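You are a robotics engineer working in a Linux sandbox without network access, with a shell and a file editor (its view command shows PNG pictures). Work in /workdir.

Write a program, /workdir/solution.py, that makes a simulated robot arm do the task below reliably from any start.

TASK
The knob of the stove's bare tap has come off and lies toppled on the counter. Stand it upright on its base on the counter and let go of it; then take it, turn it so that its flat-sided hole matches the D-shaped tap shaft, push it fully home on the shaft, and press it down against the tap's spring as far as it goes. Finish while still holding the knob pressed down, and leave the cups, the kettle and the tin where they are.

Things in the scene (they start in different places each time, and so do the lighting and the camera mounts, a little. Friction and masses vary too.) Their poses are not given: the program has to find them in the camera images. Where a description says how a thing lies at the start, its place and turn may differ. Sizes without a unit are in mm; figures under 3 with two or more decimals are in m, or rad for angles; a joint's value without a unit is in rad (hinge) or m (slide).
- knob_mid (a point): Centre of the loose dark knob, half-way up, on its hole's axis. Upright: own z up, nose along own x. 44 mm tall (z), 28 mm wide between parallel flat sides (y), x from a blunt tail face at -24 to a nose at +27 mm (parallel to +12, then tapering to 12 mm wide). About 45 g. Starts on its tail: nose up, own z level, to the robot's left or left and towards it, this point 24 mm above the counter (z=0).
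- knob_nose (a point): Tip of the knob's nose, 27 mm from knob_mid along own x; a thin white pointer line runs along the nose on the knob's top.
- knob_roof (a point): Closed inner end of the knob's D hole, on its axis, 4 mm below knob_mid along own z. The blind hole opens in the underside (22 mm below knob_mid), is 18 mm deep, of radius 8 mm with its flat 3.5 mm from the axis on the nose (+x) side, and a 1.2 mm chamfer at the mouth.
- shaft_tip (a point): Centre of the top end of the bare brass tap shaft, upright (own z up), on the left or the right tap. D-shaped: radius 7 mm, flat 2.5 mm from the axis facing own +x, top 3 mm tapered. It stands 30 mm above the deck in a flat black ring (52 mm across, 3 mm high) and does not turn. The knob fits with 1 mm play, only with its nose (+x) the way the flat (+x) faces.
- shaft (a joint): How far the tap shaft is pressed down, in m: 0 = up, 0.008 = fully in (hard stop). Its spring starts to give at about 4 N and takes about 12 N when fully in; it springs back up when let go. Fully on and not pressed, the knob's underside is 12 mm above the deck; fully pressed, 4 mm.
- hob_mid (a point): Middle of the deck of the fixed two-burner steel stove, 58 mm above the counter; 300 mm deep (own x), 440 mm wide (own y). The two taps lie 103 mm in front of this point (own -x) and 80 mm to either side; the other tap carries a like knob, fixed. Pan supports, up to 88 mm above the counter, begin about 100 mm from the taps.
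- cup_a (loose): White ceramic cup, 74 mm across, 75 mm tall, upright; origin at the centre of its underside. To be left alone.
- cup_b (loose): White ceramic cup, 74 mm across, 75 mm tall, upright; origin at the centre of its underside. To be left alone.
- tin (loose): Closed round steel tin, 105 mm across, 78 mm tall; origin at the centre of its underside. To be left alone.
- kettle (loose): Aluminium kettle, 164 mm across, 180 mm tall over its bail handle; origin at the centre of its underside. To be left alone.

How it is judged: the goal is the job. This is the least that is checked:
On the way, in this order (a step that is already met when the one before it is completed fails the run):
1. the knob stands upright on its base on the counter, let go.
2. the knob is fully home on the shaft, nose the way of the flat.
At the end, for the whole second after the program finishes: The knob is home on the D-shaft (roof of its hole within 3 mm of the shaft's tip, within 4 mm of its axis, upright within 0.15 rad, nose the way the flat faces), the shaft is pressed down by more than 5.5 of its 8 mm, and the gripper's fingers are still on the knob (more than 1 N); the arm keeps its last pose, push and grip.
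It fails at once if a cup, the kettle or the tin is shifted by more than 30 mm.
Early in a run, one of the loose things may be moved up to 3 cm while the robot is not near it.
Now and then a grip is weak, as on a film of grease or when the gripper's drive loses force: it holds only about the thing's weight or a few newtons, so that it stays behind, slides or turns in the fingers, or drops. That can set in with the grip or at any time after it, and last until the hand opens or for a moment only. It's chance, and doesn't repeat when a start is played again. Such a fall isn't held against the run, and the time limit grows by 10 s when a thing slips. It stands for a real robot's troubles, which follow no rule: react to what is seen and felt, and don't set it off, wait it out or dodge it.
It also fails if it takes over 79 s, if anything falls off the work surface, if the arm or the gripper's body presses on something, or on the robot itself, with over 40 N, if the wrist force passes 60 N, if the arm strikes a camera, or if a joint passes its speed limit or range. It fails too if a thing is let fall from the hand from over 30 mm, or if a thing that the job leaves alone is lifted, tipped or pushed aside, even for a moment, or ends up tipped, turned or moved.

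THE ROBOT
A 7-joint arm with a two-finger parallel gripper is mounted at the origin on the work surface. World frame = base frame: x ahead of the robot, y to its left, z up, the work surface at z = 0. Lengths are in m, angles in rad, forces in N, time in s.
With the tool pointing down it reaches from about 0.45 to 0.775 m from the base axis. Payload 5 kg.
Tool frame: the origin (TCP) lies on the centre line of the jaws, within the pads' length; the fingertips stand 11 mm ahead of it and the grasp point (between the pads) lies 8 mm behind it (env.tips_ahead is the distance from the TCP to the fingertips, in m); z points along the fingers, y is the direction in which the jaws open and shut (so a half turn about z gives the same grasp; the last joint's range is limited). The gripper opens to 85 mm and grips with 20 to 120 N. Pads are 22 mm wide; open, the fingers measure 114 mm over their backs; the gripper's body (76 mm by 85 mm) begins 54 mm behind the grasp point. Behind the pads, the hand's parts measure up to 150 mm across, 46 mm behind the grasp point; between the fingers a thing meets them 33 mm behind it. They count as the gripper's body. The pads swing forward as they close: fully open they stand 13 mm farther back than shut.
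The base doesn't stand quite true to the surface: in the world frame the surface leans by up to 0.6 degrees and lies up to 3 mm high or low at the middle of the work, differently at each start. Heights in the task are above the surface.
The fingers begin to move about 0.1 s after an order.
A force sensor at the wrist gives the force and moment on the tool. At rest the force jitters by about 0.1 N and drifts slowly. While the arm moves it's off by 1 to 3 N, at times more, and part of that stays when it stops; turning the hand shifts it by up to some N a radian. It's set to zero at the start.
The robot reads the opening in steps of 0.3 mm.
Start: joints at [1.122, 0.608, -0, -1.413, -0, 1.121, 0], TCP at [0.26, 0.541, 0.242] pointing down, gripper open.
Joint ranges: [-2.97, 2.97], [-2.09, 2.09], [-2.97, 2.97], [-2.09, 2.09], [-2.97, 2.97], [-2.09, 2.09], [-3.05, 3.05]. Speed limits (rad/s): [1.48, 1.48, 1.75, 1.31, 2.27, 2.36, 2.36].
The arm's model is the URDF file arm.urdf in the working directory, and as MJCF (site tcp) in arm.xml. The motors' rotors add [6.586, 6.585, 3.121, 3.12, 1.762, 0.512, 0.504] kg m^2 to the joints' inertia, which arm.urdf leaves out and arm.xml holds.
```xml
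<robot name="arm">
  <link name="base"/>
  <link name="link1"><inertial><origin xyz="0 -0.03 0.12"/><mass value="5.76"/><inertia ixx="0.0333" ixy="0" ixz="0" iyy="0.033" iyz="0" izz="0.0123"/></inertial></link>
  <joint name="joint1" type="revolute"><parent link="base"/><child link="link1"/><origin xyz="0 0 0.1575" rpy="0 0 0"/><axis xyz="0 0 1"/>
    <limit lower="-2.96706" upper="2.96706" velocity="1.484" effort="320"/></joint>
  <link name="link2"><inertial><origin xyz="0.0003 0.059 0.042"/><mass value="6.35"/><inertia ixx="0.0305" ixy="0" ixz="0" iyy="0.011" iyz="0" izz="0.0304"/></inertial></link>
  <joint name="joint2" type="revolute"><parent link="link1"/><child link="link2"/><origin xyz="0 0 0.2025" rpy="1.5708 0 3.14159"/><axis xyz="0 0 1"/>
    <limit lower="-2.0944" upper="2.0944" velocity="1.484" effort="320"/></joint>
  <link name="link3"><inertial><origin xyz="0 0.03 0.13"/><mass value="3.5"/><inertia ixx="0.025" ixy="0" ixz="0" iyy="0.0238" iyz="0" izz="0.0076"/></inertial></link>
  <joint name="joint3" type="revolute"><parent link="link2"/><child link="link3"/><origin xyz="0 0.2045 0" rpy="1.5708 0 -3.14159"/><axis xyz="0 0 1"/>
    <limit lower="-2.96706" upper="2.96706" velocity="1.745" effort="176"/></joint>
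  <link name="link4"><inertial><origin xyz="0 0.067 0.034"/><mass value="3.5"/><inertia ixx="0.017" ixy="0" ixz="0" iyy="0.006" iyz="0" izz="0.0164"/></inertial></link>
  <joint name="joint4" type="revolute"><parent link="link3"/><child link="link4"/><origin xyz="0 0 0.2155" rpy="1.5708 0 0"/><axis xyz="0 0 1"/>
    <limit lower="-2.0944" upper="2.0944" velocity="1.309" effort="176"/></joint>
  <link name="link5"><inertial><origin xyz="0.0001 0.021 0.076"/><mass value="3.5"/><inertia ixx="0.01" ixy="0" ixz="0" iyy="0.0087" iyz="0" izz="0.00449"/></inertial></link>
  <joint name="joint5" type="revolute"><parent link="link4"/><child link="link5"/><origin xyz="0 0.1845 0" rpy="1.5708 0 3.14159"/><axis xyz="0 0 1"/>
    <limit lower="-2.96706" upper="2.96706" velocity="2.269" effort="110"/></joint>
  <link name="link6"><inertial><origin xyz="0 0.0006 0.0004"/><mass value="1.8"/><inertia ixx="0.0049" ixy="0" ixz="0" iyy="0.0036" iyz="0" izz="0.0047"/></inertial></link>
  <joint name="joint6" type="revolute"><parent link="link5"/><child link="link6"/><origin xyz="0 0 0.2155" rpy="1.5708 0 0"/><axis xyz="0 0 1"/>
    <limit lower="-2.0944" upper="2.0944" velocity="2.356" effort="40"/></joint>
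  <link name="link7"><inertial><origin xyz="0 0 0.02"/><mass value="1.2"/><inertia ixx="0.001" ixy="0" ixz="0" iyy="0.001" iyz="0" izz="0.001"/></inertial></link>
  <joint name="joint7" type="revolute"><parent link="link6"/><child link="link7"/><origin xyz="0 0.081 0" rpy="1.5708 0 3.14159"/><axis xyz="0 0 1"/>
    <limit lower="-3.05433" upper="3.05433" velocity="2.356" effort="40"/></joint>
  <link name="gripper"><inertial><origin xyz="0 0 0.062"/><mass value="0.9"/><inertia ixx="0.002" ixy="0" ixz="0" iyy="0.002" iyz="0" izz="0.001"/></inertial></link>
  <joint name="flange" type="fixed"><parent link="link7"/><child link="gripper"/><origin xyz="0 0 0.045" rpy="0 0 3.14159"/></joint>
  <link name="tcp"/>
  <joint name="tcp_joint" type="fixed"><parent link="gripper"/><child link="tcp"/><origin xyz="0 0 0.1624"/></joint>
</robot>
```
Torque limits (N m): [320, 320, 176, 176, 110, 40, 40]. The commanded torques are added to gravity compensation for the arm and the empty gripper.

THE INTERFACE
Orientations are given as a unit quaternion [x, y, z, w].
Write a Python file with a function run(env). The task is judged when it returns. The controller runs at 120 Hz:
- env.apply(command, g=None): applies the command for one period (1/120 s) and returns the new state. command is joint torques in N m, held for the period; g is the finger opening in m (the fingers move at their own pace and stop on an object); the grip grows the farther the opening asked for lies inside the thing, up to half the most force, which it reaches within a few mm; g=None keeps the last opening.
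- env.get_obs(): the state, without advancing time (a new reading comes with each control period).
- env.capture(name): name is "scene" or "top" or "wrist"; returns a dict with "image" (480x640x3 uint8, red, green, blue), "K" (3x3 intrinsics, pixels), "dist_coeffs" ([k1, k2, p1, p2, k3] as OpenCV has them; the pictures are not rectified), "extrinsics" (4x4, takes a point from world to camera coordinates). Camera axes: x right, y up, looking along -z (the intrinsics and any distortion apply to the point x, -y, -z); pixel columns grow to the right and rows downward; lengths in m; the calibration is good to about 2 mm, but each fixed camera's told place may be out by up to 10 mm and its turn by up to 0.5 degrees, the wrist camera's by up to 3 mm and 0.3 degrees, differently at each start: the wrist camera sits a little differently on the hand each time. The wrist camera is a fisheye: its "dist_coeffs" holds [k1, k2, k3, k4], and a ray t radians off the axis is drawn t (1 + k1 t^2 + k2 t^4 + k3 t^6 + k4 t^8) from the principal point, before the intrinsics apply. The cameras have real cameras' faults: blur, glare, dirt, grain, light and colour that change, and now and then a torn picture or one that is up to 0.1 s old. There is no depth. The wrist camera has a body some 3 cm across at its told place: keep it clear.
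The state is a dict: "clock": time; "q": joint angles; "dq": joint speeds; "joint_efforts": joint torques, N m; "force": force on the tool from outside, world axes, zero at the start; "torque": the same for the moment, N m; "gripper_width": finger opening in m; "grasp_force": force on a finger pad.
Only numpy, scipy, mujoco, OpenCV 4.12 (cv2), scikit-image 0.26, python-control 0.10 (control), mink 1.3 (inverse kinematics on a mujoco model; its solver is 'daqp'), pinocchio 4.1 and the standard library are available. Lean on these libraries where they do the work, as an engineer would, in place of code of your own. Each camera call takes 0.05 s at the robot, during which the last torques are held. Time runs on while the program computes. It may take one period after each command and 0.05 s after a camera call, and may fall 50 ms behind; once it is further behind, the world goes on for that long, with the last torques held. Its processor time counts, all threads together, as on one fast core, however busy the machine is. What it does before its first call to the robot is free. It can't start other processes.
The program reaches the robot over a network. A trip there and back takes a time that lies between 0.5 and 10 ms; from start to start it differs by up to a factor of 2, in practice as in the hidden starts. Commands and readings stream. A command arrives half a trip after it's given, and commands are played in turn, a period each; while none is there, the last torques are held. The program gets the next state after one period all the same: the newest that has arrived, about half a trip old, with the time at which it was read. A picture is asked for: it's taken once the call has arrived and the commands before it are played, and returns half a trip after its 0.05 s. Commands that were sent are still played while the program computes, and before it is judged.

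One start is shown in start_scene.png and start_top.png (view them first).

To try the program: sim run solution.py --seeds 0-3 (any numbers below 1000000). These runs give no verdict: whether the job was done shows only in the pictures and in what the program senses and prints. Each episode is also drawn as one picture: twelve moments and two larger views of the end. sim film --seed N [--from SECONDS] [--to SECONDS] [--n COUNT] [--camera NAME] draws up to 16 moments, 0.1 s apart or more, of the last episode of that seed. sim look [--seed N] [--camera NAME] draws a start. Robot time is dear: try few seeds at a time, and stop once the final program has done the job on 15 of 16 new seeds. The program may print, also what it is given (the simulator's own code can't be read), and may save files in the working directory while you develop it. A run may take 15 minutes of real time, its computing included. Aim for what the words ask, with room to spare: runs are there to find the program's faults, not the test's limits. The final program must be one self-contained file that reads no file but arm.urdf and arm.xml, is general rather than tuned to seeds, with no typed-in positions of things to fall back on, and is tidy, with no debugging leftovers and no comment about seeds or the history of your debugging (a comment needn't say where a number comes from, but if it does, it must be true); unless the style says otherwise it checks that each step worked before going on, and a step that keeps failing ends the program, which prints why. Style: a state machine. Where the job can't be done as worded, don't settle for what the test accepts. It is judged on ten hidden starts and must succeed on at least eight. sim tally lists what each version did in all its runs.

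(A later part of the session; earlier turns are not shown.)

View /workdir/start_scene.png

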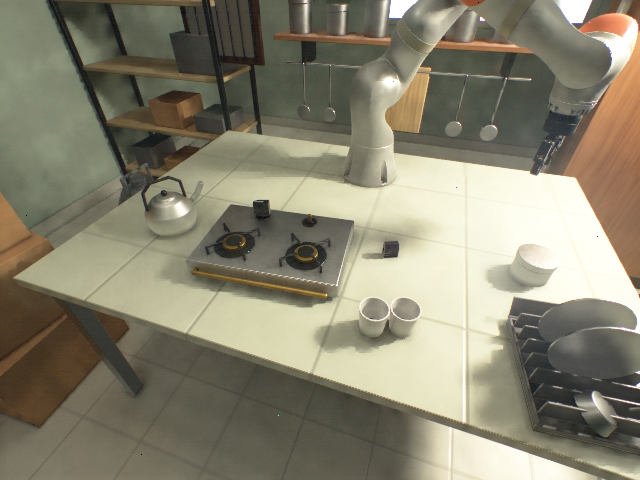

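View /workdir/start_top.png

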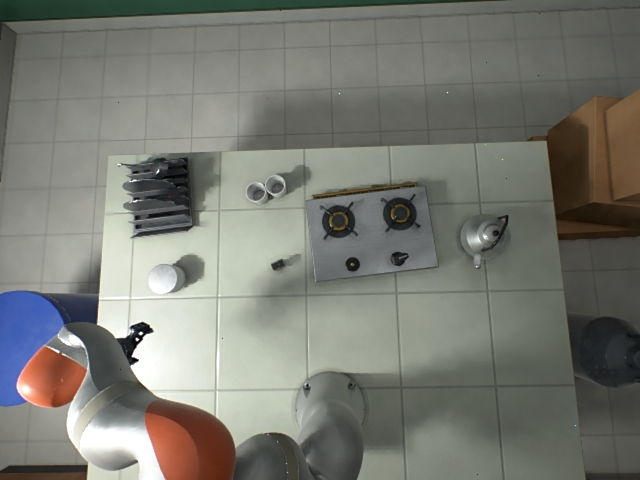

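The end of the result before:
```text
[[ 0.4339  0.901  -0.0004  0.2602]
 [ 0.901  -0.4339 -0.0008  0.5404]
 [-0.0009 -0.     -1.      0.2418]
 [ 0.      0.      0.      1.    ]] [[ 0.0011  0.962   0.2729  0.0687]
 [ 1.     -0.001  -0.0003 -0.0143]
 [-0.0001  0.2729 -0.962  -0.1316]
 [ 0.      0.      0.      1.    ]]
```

```bash
cd /workdir; sed -i 's/R=down(yaw+np.pi); A.goto(p+\[0,0,h\]+R\[:,0\]\*back,R)/R=down(yaw); A.goto(p+[0,0,h]-R[:,0]*(back-0.015),R)/' /tmp/mk.py; for s in 1 0 5; do python /tmp/mk.py $s; sim run probe1.py --seeds $s; done
cat > /tmp/v.py <<'E'
import pickle,cv2,numpy as np,sys
for s in sys.argv[1:]:
    out,log=pickle.load(open(f'data/p1_{s}.pkl','rb'))
    I=[c['image'] for c in out[1:7]]
    I=[np.clip(i*(1 if i.mean()>50 else 100/i.mean()),0,255).astype('u1') for i in I]
    cv2.imwrite(f'/tmp/v{s}.png',np.vstack([np.hstack(I[:3]),np.hstack(I[3:])])[...,::-1])
E
python /tmp/v.py 0 1 5
```

View /tmp/v1.png

View /tmp/v0.png

View /tmp/v5.png

```text
seed 1: ran (15.08 s)
  peaks (forces smoothed over 0.04 s; joint_speed as a share of its limit): {'wrist_N': 3.41, 'joint_speed': 0.7}
  printed:
    ik 0.0 [ 0.45  0.7  -0.   -1.54  0.    0.9  -0.05]
    1.65 5.604110243055556 [-0.02964258  0.00566423  0.01141738] [-0.64166281  0.17421025  0.2182364 ]
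    ik 0.0 [ 0.43  0.8   0.   -1.47 -0.    0.87 -1.47]
    3.6667 6.712779947916666 [-0.0915838   0.00481791 -0.05920766] [ 0.29601585  0.98248713 -0.12254965]
    ik 0.0 [-0.45  0.53 -0.   -1.7   0.    0.91 -0.45]
    5.65 6.530016276041667 [ 0.0065471   0.03237147 -0.01546801] [-1.05047553  0.18822022 -0.06842683]
    ik 0.0 [-0.44  0.65  0.   -1.7  -0.    0.8  -0.44]
    6.65 5.891535373263889 [0.01110524 0.03015036 0.04639135] [-1.23702698  0.07858711  0.10433047]
    ik 0.0011936299999999456 [-0.45  0.68  0.   -1.63 -0.    0.83 -1.95]
    8.7667 8.090131293402777 [-0.00789681 -0.02998424 -0.03745259] [0.30290809 0.23719749 0.10333241]
    ik 0.0 [-0.4   0.66 -0.   -1.68  0.    0.81  1.1 ]
    12.6333 7.629428168402778 [ 0.02279226 -0.0297387   0.04686553] [-1.53993979  1.14980619  0.35464849]
    (array([0.26020123, 0.54034849, 0.24184711]), array([[ 4.33873954e-01,  9.00973472e-01, -4.40414591e-04],
           [ 9.00973067e-01, -4.33874177e-01, -8.54715364e-04],
           [-9.61160387e-04, -2.59629500e-05, -9.99999538e-01]]))
seed 1 drawn, picture: /workdir/pics/film_19_1.png
1 run
seed 0: ran (15.18 s)
  peaks (forces smoothed over 0.04 s; joint_speed as a share of its limit): {'wrist_N': 5.22, 'joint_speed': 0.7}
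  printed:
    ik 0.0007332800000000028 [ 0.63  0.87 -0.   -1.23  0.    1.05  0.13]
    1.3333 110.88732747395834 [-0.10149441  0.01220158 -0.08053985] [ 0.63025317 -0.28887624 -0.3070682 ]
    ik 0.0014374610000000287 [ 0.61  0.96  0.   -1.15 -0.    1.03 -1.29]
    3.3583 100.30573459201389 [ 0.13556276 -0.09421902  0.04387149] [-1.17203042 -0.39267273 -0.03615671]
    ik 0.0 [-0.51  0.56 -0.   -1.66  0.    0.93 -0.51]
    5.7667 105.06193359375 [-0.04577453  0.01012432 -0.061483  ] [ 1.29634789 -1.06709534 -0.34904413]
    ik 0.0 [-0.5   0.67  0.   -1.66 -0.    0.82 -0.5 ]
    6.7667 106.28861979166666 [-0.01013563 -0.01645255  0.02417849] [ 1.18206469 -1.02070284  0.1143787 ]
    ik 0.0015447800000000234 [-0.51  0.7   0.   -1.59 -0.    0.85 -2.01]
    8.875 103.6839279513889 [ 0.00730856 -0.01144009 -0.03477423] [-0.74762102 -0.03340833 -0.21128162]
    ik 0.0 [-0.46  0.68 -0.   -1.64  0.    0.83  1.04]
    12.725 108.47225368923611 [-0.0086008   0.01945017 -0.00627866] [ 0.13831579 -2.83077925 -0.06289071]
    (array([0.26020486, 0.54034698, 0.24184288]), array([[ 4.33882130e-01,  9.00969535e-01, -4.40445017e-04],
           [ 9.00969127e-01, -4.33882353e-01, -8.57963744e-04],
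           [-9.64100516e-04, -2.45722255e-05, -9.99999535e-01]]))
seed 0 drawn, picture: /workdir/pics/film_20_0.png
1 run
seed 5: ran (15.08 s)
  peaks (forces smoothed over 0.04 s; joint_speed as a share of its limit): {'wrist_N': 3.29, 'joint_speed': 0.7}
  printed:
    ik 0.0 [ 0.43  0.63 -0.   -1.68  0.    0.84 -0.07]
    1.7 4.844769965277778 [-0.08152686  0.08643629 -0.02015517] [ 0.28777608  0.19833259 -0.24230587]
    ik 0.0 [ 0.41  0.73  0.   -1.61 -0.    0.8  -1.49]
    3.7083 5.962962239583334 [-0.05442664  0.04570057 -0.04055083] [-0.31453706 -0.40571644 -0.10194279]
    ik 0.0 [-0.15  0.48 -0.   -1.78  0.    0.88 -0.15]
    5.625 6.102223307291666 [ 0.02357337 -0.00216253  0.02752231] [ 0.76339906 -0.27897654  0.00142168]
    ik 0.0 [-0.15  0.6   0.   -1.78 -0.    0.76 -0.15]
    6.625 6.254493272569444 [-0.01304562 -0.04242907  0.00461895] [ 0.78853694 -0.20244877  0.08399323]
    ik 0.0 [-0.17  0.63  0.   -1.73 -0.    0.78 -1.67]
    8.7583 6.239509548611111 [0.00558412 0.00631931 0.00070648] [-0.02394282 -0.24269964  0.01417337]
    ik 0.0 [-0.12  0.62 -0.   -1.75  0.    0.78  1.38]
    12.625 7.928831380208333 [ 0.03234045 -0.03851148 -0.00192259] [ 0.7871284  -1.35372982  0.0790284 ]
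    (array([0.26020357, 0.54034826, 0.24184538]), array([[ 4.33880095e-01,  9.00970517e-01, -4.36810621e-04],
           [ 9.00970113e-01, -4.33880314e-01, -8.53255894e-04],
           [-9.58281934e-04, -2.33425657e-05, -9.99999541e-01]]))
seed 5 drawn, picture: /workdir/pics/film_21_5.png
1 run
```

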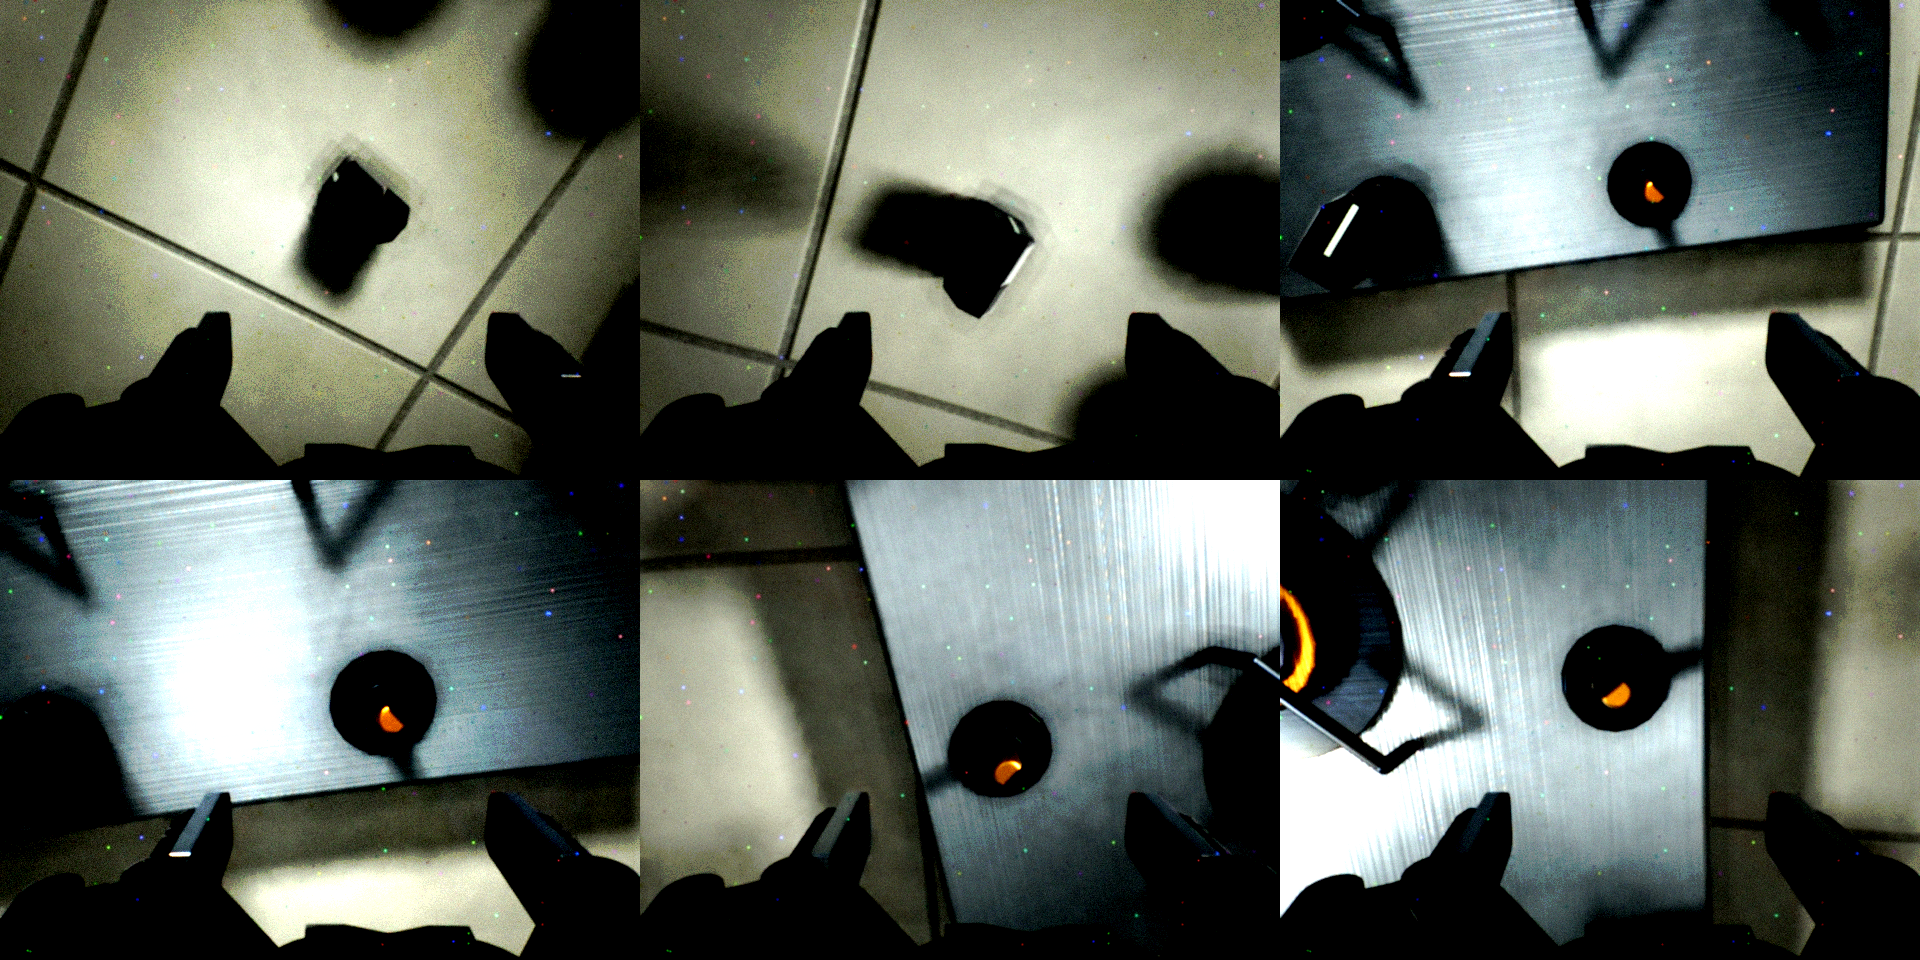

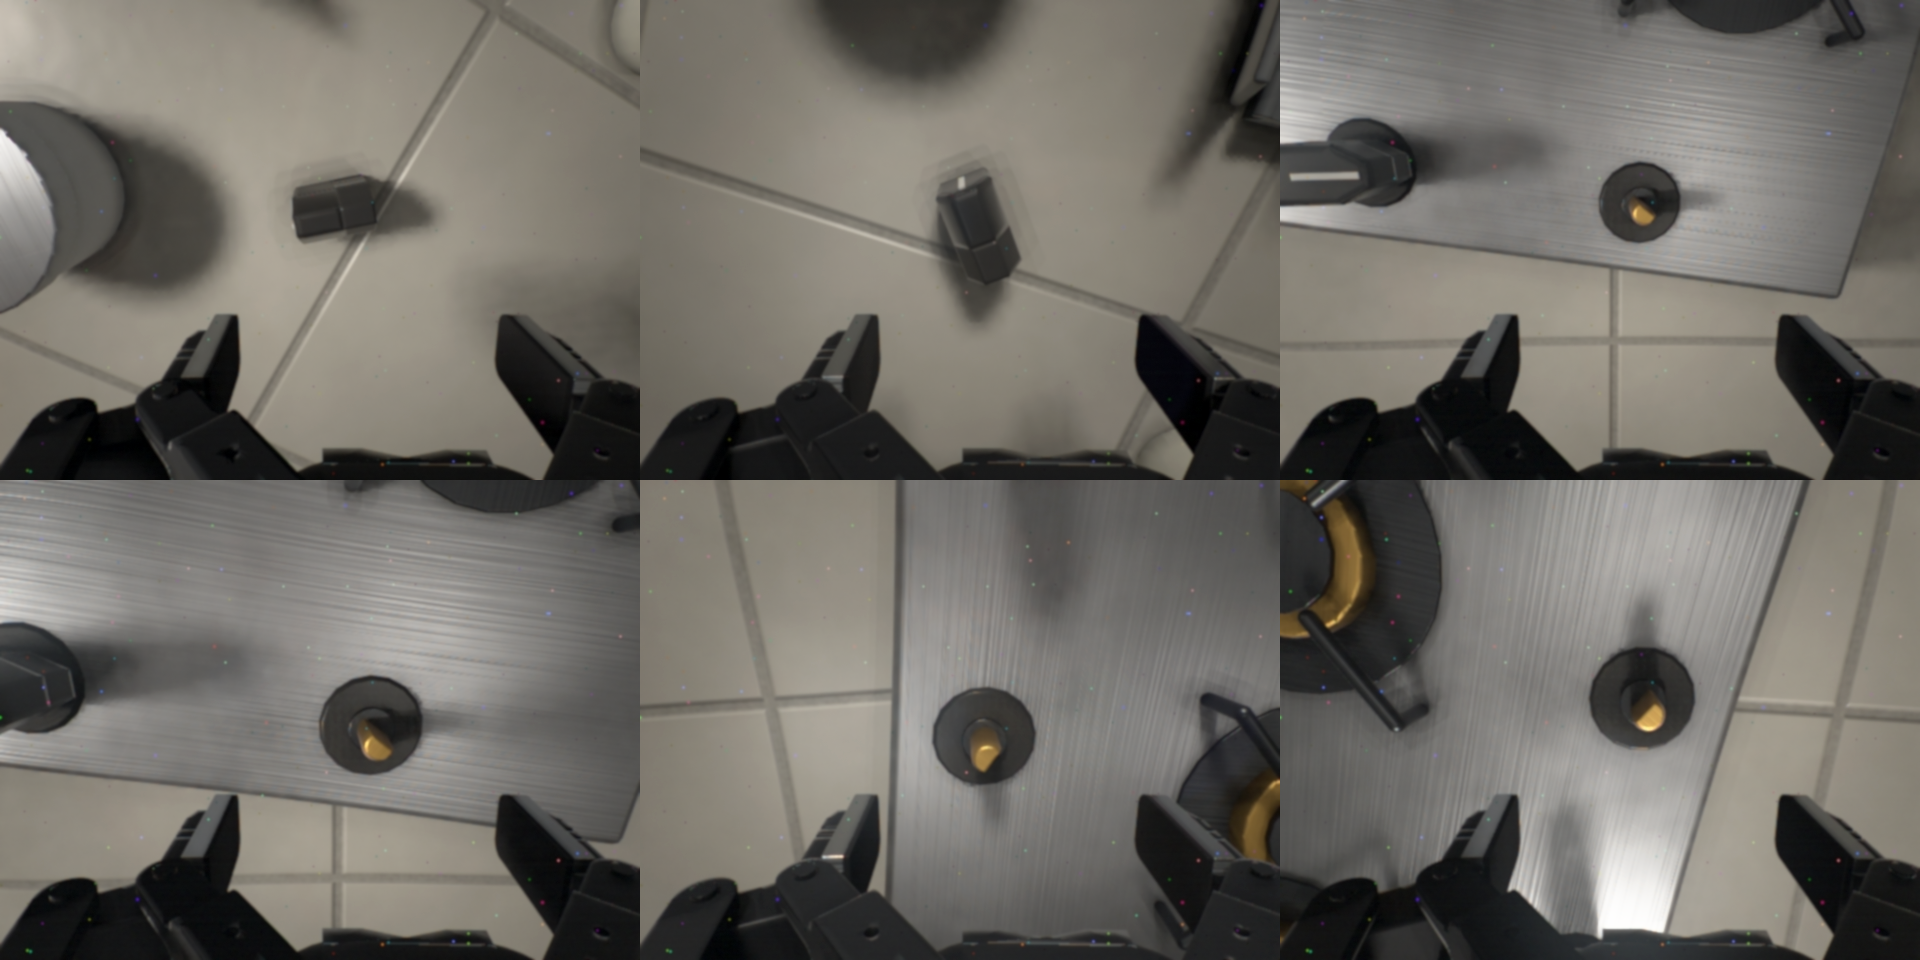

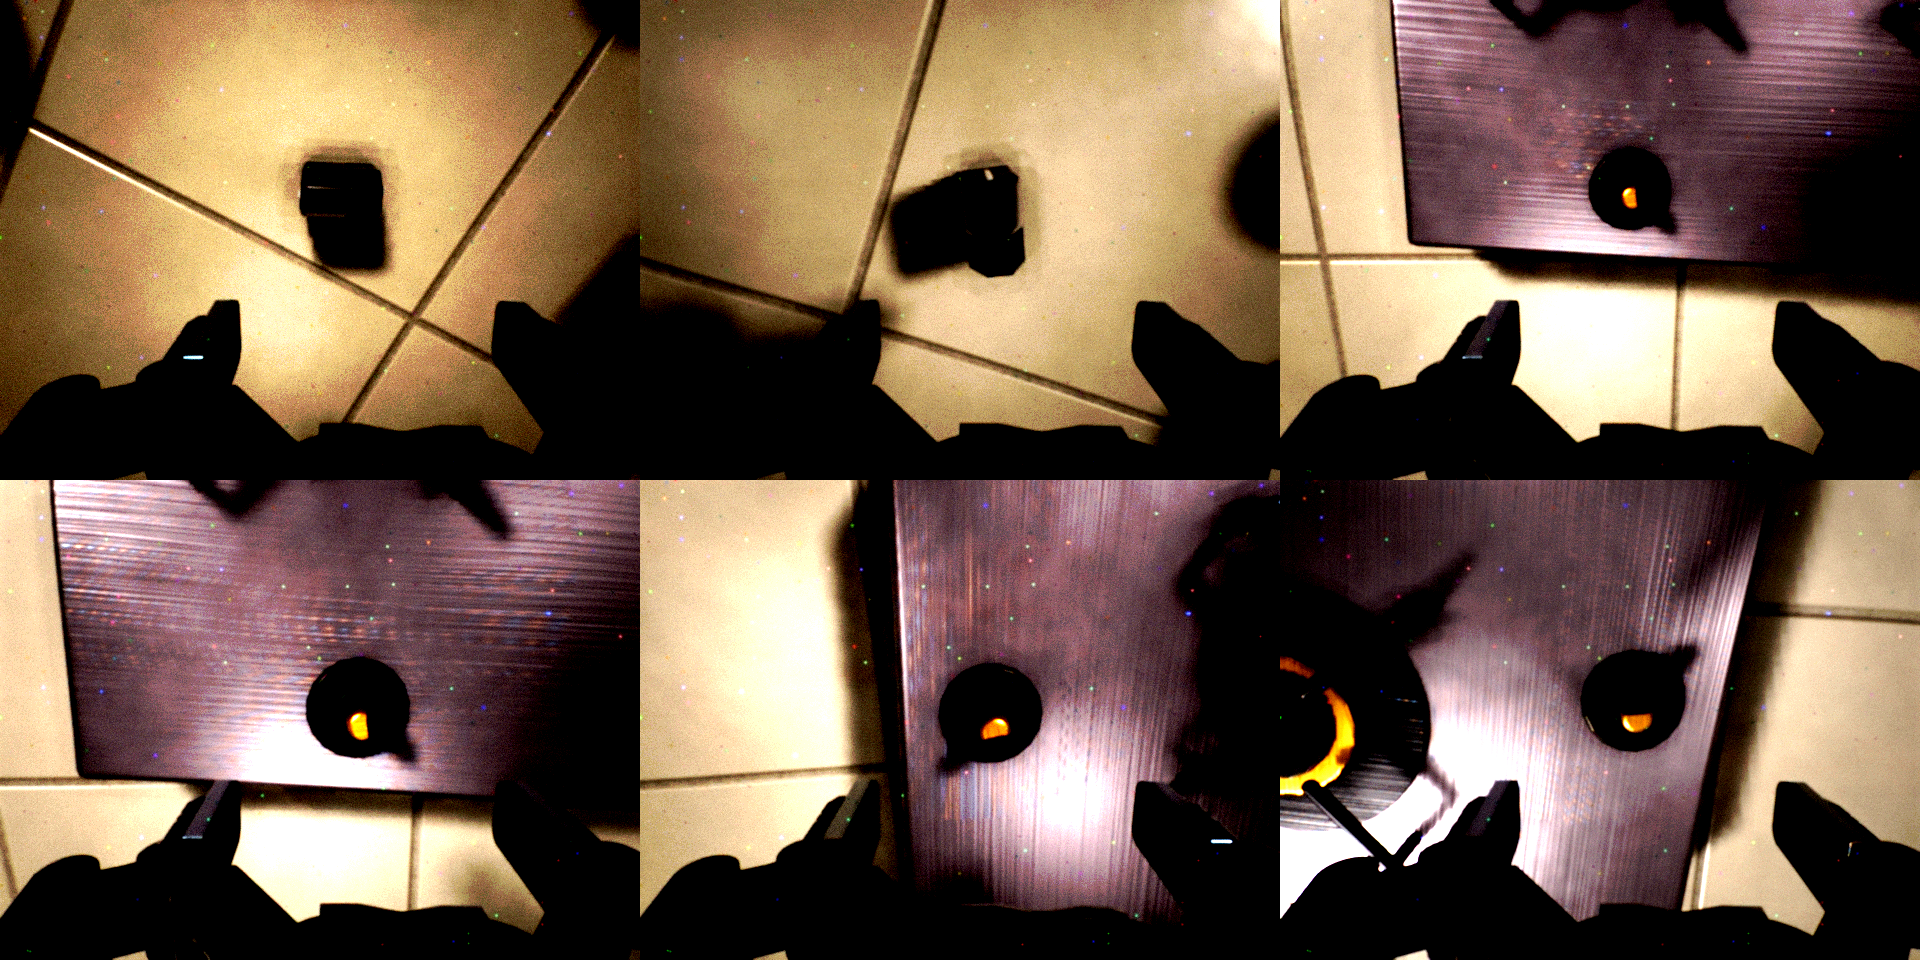

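```bash
cd /workdir; python - <<'E'
import pickle,cv2,numpy as np
o0=pickle.load(open('data/p1_0.pkl','rb'))[0];o1=pickle.load(open('data/p1_1.pkl','rb'))[0];o5=pickle.load(open('data/p1_5.pkl','rb'))[0]
def cr(c,u,v,r):
    i=c['image'][max(v-r,0):v+r,max(u-r,0):u+r].astype('f4');i=(i/np.percentile(i,99.5)).clip(0,1)**0.6*255
    return cv2.resize(i,(480,480),interpolation=cv2.INTER_CUBIC).clip(0,255).astype('u1')
A=[cr(o0[1],335,205,70),cr(o0[2],335,225,70),cr(o0[3],75,165,75),cr(o1[3],75,235,75),cr(o0[4],372,250,55),cr(o0[5],345,260,55),cr(o0[6],362,220,55),cr(o1[4],385,225,55),cr(o1[2],340,250,80),cr(o5[1],340,205,70),cr(o5[2],330,220,80),cr(o5[4],358,230,55)]
cv2.imwrite('/tmp/z.png',np.vstack([np.hstack(A[i:i+4]) for i in (0,4,8)])[...,::-1])
E
```

View /tmp/z.png

View /workdir/pics/film_20_0.png

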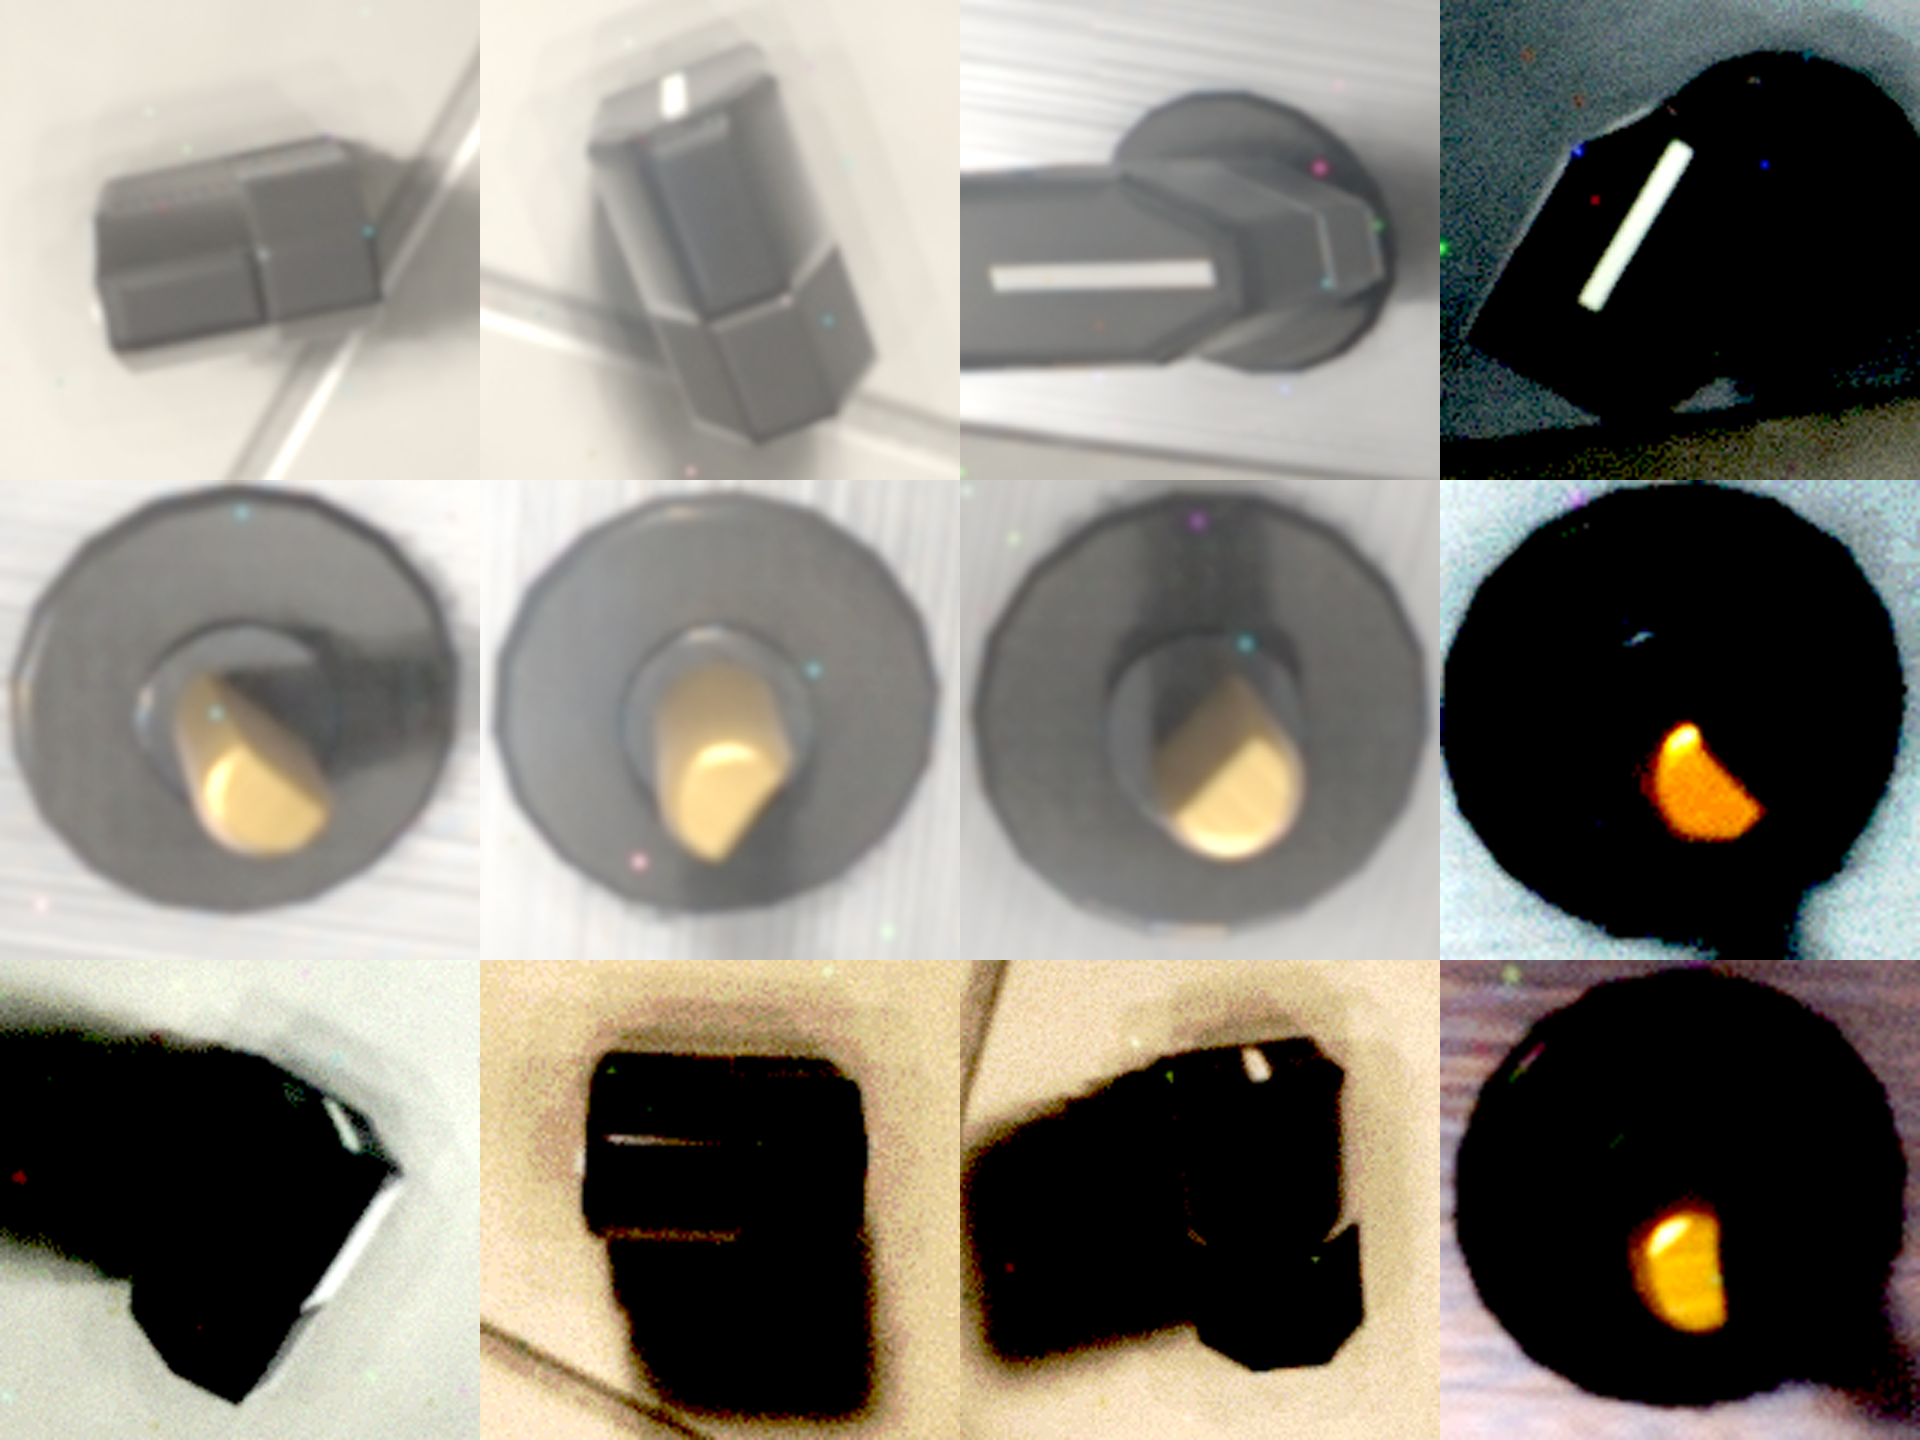

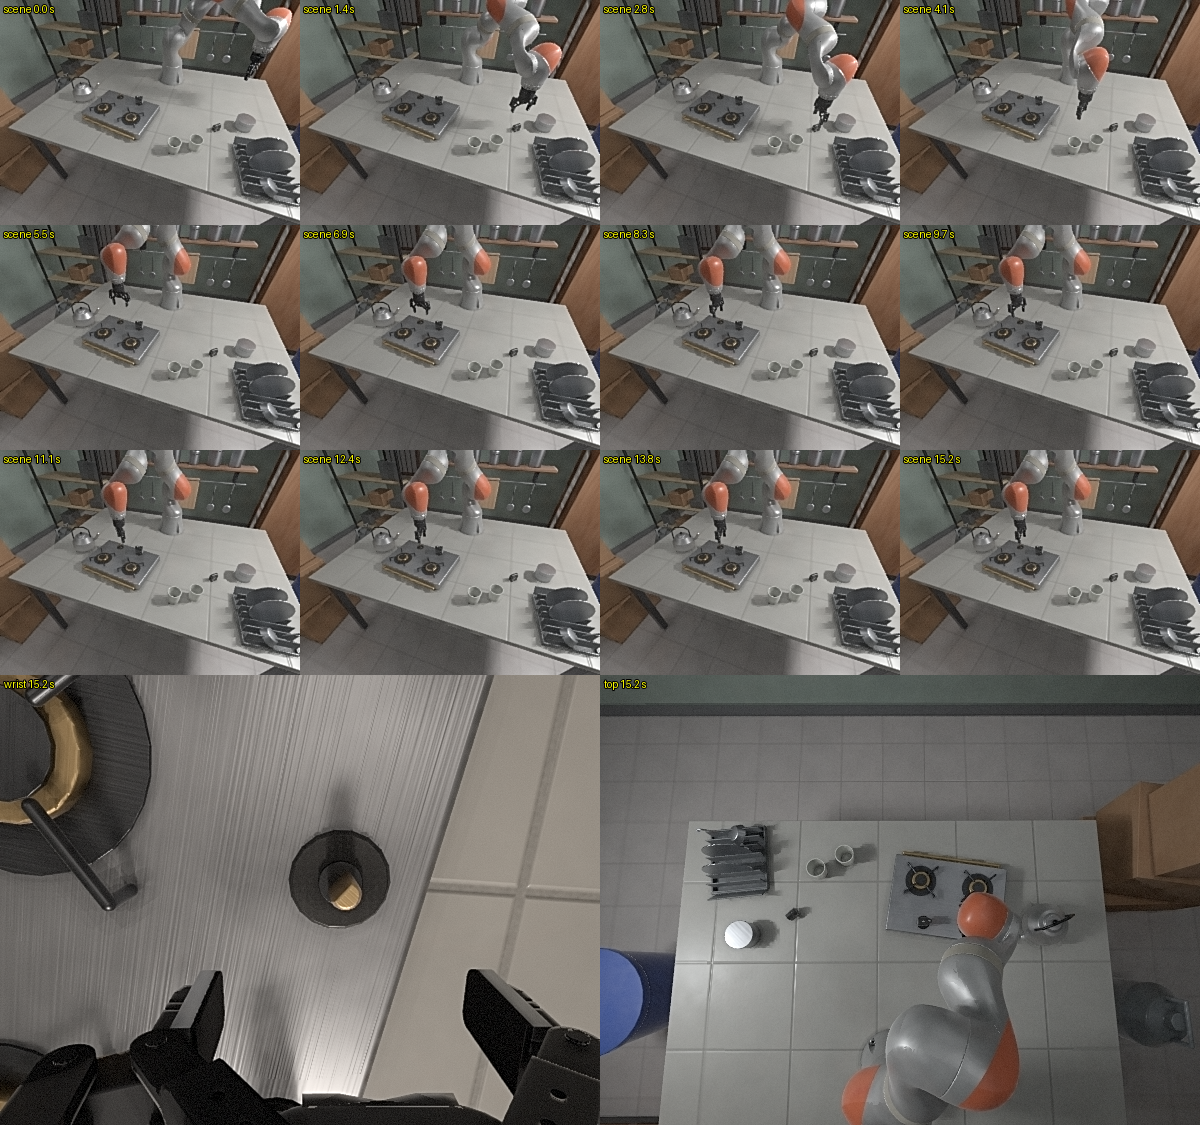

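```bash
cd /workdir; python - <<'E'
import pickle,cv2,numpy as np,matplotlib
E
cd /workdir; python - <<'E'
import pickle,cv2,numpy as np
np.set_printoptions(precision=2,suppress=True,linewidth=170)
for s in (0,1):
    out,L=pickle.load(open(f'data/p1_{s}.pkl','rb'))
    print(np.abs(L[:,1:8]-L[:,8:15]).max(0)*1e3)
    for i in range(0,len(L),80): print(L[i,0].round(2),L[i,15:22],L[i,-7:],L[i,29:32])
T=[]
for s in range(16):
    d=pickle.load(open(f'data/s{s}.pkl','rb'))
    c=d[1];E=c['extrinsics'];K=c['K']
    xs=np.arange(1.0,0.2,-0.003);ys=np.arange(0.8,-0.7,-0.003)
    X,Y=np.meshgrid(xs,ys,indexing='ij');P=np.stack([X,Y,0*X+0.058,0*X+1],-1)@E.T
    u=K[0,0]*P[...,0]/-P[...,2]+K[0,2];v=K[1,1]*-P[...,1]/-P[...,2]+K[1,2]
    T.append(cv2.remap(c['image'],u.astype('f4'),v.astype('f4'),cv2.INTER_CUBIC))
cv2.imwrite(f'/tmp/T.png',np.vstack([np.hstack(T[i:i+4]) for i in range(0,16,4)])[...,::-1])
E
```

View /tmp/T.png

```text
[0.32 0.16 0.23 0.2  0.11 0.14 0.34]
0.05 [ 0.  0.  0.  0.  0. -0.  0.] [-0. -0.  0.  0.  0. -0.  0.] [-0.03 -0.01  0.03]
0.72 [-0.54  0.28  0.    0.21  0.   -0.08  0.15] [-2.56  1.24  0.2   0.58  0.01 -0.04  0.07] [ 3.86 -3.83 -1.64]
1.43 [-0.    0.01 -0.    0.   -0.   -0.   -0.1 ] [-0.2   0.45 -0.   -0.06  0.01  0.    0.01] [ 0.72 -0.51 -0.03]
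2.1 [-0.03  0.11 -0.    0.09  0.   -0.02 -1.64] [-0.07  0.14 -0.02  0.1   0.02 -0.   -0.29] [-0.26  0.03  0.56]
2.77 [-0.    0.02  0.    0.01 -0.   -0.   -0.24] [-0.06  0.11 -0.02  0.1   0.   -0.01 -0.25] [-0.91  0.38 -0.57]
3.49 [-0.07 -0.03 -0.   -0.03  0.   -0.01  0.05] [-0.5  -0.15 -0.2   0.07 -0.   -0.01  0.01] [-1.9   1.47 -0.22]
4.16 [-0.96 -0.35 -0.   -0.44  0.   -0.09  0.68] [-2.34 -0.81  0.05 -0.56  0.01 -0.02  0.16] [ 1.27 -1.5  -0.7 ]
4.82 [-0.63 -0.23 -0.   -0.29 -0.   -0.06  0.44] [-3.37 -1.11  0.05 -0.72 -0.   -0.03  0.21] [ 0.73 -2.56 -0.51]
5.49 [-0. -0.  0.  0. -0.  0.  0.] [-0.6  -0.19 -0.04 -0.12 -0.01 -0.    0.04] [ 1.43 -0.9  -0.08]
6.21 [ 0.02  0.19  0.   -0.    0.   -0.19  0.02] [-0.09  0.07 -0.05  0.05  0.01 -0.04  0.01] [ 1.04 -1.37 -1.66]
6.92 [-0.    0.    0.    0.01  0.    0.   -0.2 ] [ 0.02  0.03 -0.02  0.02  0.01  0.01 -0.02] [ 0.79 -0.59  0.25]
7.59 [-0.01  0.04  0.    0.07  0.    0.03 -1.65] [-0.01  0.08 -0.    0.1   0.    0.01 -0.43] [ 0.47 -0.04 -0.33]
8.26 [-0.    0.01  0.    0.01  0.    0.01 -0.3 ] [-0.02  0.13  0.03  0.06  0.    0.01 -0.34] [-0.29 -0.09 -0.  ]
8.98 [ 0.   -0.   -0.   -0.    0.   -0.    0.02] [-0.    0.09 -0.03 -0.02  0.02 -0.02 -0.02] [-0.65 -0.2   0.07]
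9.64 [ 0.01 -0.01  0.   -0.01  0.   -0.01  0.8 ] [ 0.02 -0.07 -0.01 -0.    0.    0.    0.13] [ 0.53 -0.58  0.23]
10.31 [ 0.02 -0.01  0.   -0.02  0.   -0.01  1.56] [ 0.07 -0.01  0.01 -0.05  0.01 -0.01  0.39] [ 0.76 -1.13  0.05]
10.98 [ 0.02 -0.01 -0.   -0.02  0.   -0.01  1.49] [ 0.07 -0.01 -0.02 -0.02  0.01 -0.    0.48] [ 1.24 -2.46  0.11]
11.64 [ 0.01 -0.01 -0.   -0.01  0.   -0.01  0.65] [ 0.02 -0.04 -0.02 -0.01  0.   -0.01  0.3 ] [ 0.37 -3.21  0.68]
12.31 [-0.  0.  0. -0. -0. -0. -0.] [-0.07 -0.02 -0.03 -0.02  0.01  0.    0.06] [ 0.05 -3.16  0.16]
13.02 [-0.  0. -0. -0.  0. -0.  0.] [ 0.04 -0.04 -0.03 -0.01  0.01  0.01  0.01] [ 0.18 -3.27  0.02]
13.69 [ 0. -0. -0. -0.  0. -0. -0.] [ 0.03 -0.03  0.    0.02 -0.    0.   -0.  ] [ 0.4  -2.82  0.07]
[0.39 0.16 0.18 0.12 0.13 0.31 0.35]
0.05 [ 0.  0. -0.  0.  0. -0.  0.] [-0.  0. -0. -0.  0. -0. -0.] [-0.01  0.01  0.11]
0.72 [-1.01  0.14  0.   -0.2  -0.   -0.33 -0.07] [-3.66  0.46 -0.02 -0.37  0.   -0.12 -0.02] [ 1.99 -0.09 -1.99]
1.38 [ 0.  0. -0. -0. -0. -0.  0.] [-1.24  0.22 -0.07 -0.11 -0.03 -0.03 -0.01] [-0.54  0.15  0.14]
2.1 [-0.02  0.08 -0.    0.05  0.   -0.03 -1.09] [-0.05  0.14 -0.02  0.03  0.   -0.   -0.15] [-0.53  0.02  0.23]
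2.77 [-0.02  0.09 -0.    0.06 -0.   -0.03 -1.17] [-0.05  0.39  0.01  0.12  0.01 -0.01 -0.49] [0.09 0.63 0.41]
3.43 [-0.  0. -0. -0. -0.  0.  0.] [-0.08  0.11 -0.03  0.    0.    0.   -0.08] [0.28 0.88 0.01]
4.16 [-0.77 -0.24  0.   -0.19 -0.    0.04  0.9 ] [-1.34 -0.34 -0.   -0.15 -0.    0.02  0.14] [1.32 2.64 0.29]
4.82 [-0.63 -0.19 -0.   -0.16  0.    0.03  0.72] [-3.51 -0.95  0.04 -0.42 -0.01  0.02  0.37] [-1.37 -1.71 -0.27]
5.49 [ 0. -0.  0.  0. -0.  0. -0.] [-0.42 -0.13 -0.03 -0.04 -0.01 -0.    0.05] [-0.81  0.06  0.02]
6.21 [ 0.    0.01  0.    0.   -0.   -0.01  0.  ] [ 0.06  0.28  0.01  0.03 -0.01 -0.05  0.01] [-1.14  0.11 -0.88]
6.92 [-0.    0.01 -0.    0.02  0.    0.01 -0.5 ] [-0.01 -0.02  0.02 -0.03  0.01 -0.   -0.02] [-1.36  0.22  0.02]
7.59 [-0.01  0.03  0.    0.07  0.    0.03 -1.6 ] [-0.    0.1   0.03  0.07  0.    0.   -0.34] [-0.52 -0.13 -0.27]
8.26 [-0.    0.   -0.    0.    0.    0.   -0.08] [ 0.03 -0.07  0.01  0.06  0.    0.01 -0.19] [ 0.15  0.34 -0.01]
8.98 [ 0.    0.    0.   -0.   -0.   -0.    0.09] [-0.14  0.09 -0.   -0.01  0.   -0.    0.  ] [-0.03  0.37 -0.17]
9.64 [ 0.01 -0.01  0.   -0.01 -0.   -0.01  0.95] [-0.04  0.04 -0.02 -0.03 -0.01 -0.    0.14] [-0.07 -0.3  -0.2 ]
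10.31 [ 0.03 -0.01 -0.   -0.02 -0.   -0.01  1.61] [ 0.08 -0.03  0.01 -0.02  0.01 -0.    0.35] [ 0.1  -0.77  0.06]
10.98 [ 0.02 -0.01  0.   -0.02  0.   -0.01  1.39] [ 0.06  0.03 -0.01 -0.01  0.   -0.    0.39] [-1.18  0.33  0.66]
11.64 [ 0.01 -0.   -0.   -0.01  0.   -0.    0.51] [-0.01 -0.1  -0.   -0.01  0.01 -0.    0.23] [-1.52  0.76 -0.02]
12.31 [-0.  0.  0. -0. -0.  0. -0.] [-0.01  0.02  0.01  0.01 -0.   -0.01  0.04] [-1.43  1.17  0.01]
13.03 [ 0. -0.  0. -0. -0. -0.  0.] [-0.07 -0.01 -0.02  0.02 -0.01 -0.   -0.01] [-1.54  1.19  0.06]
```

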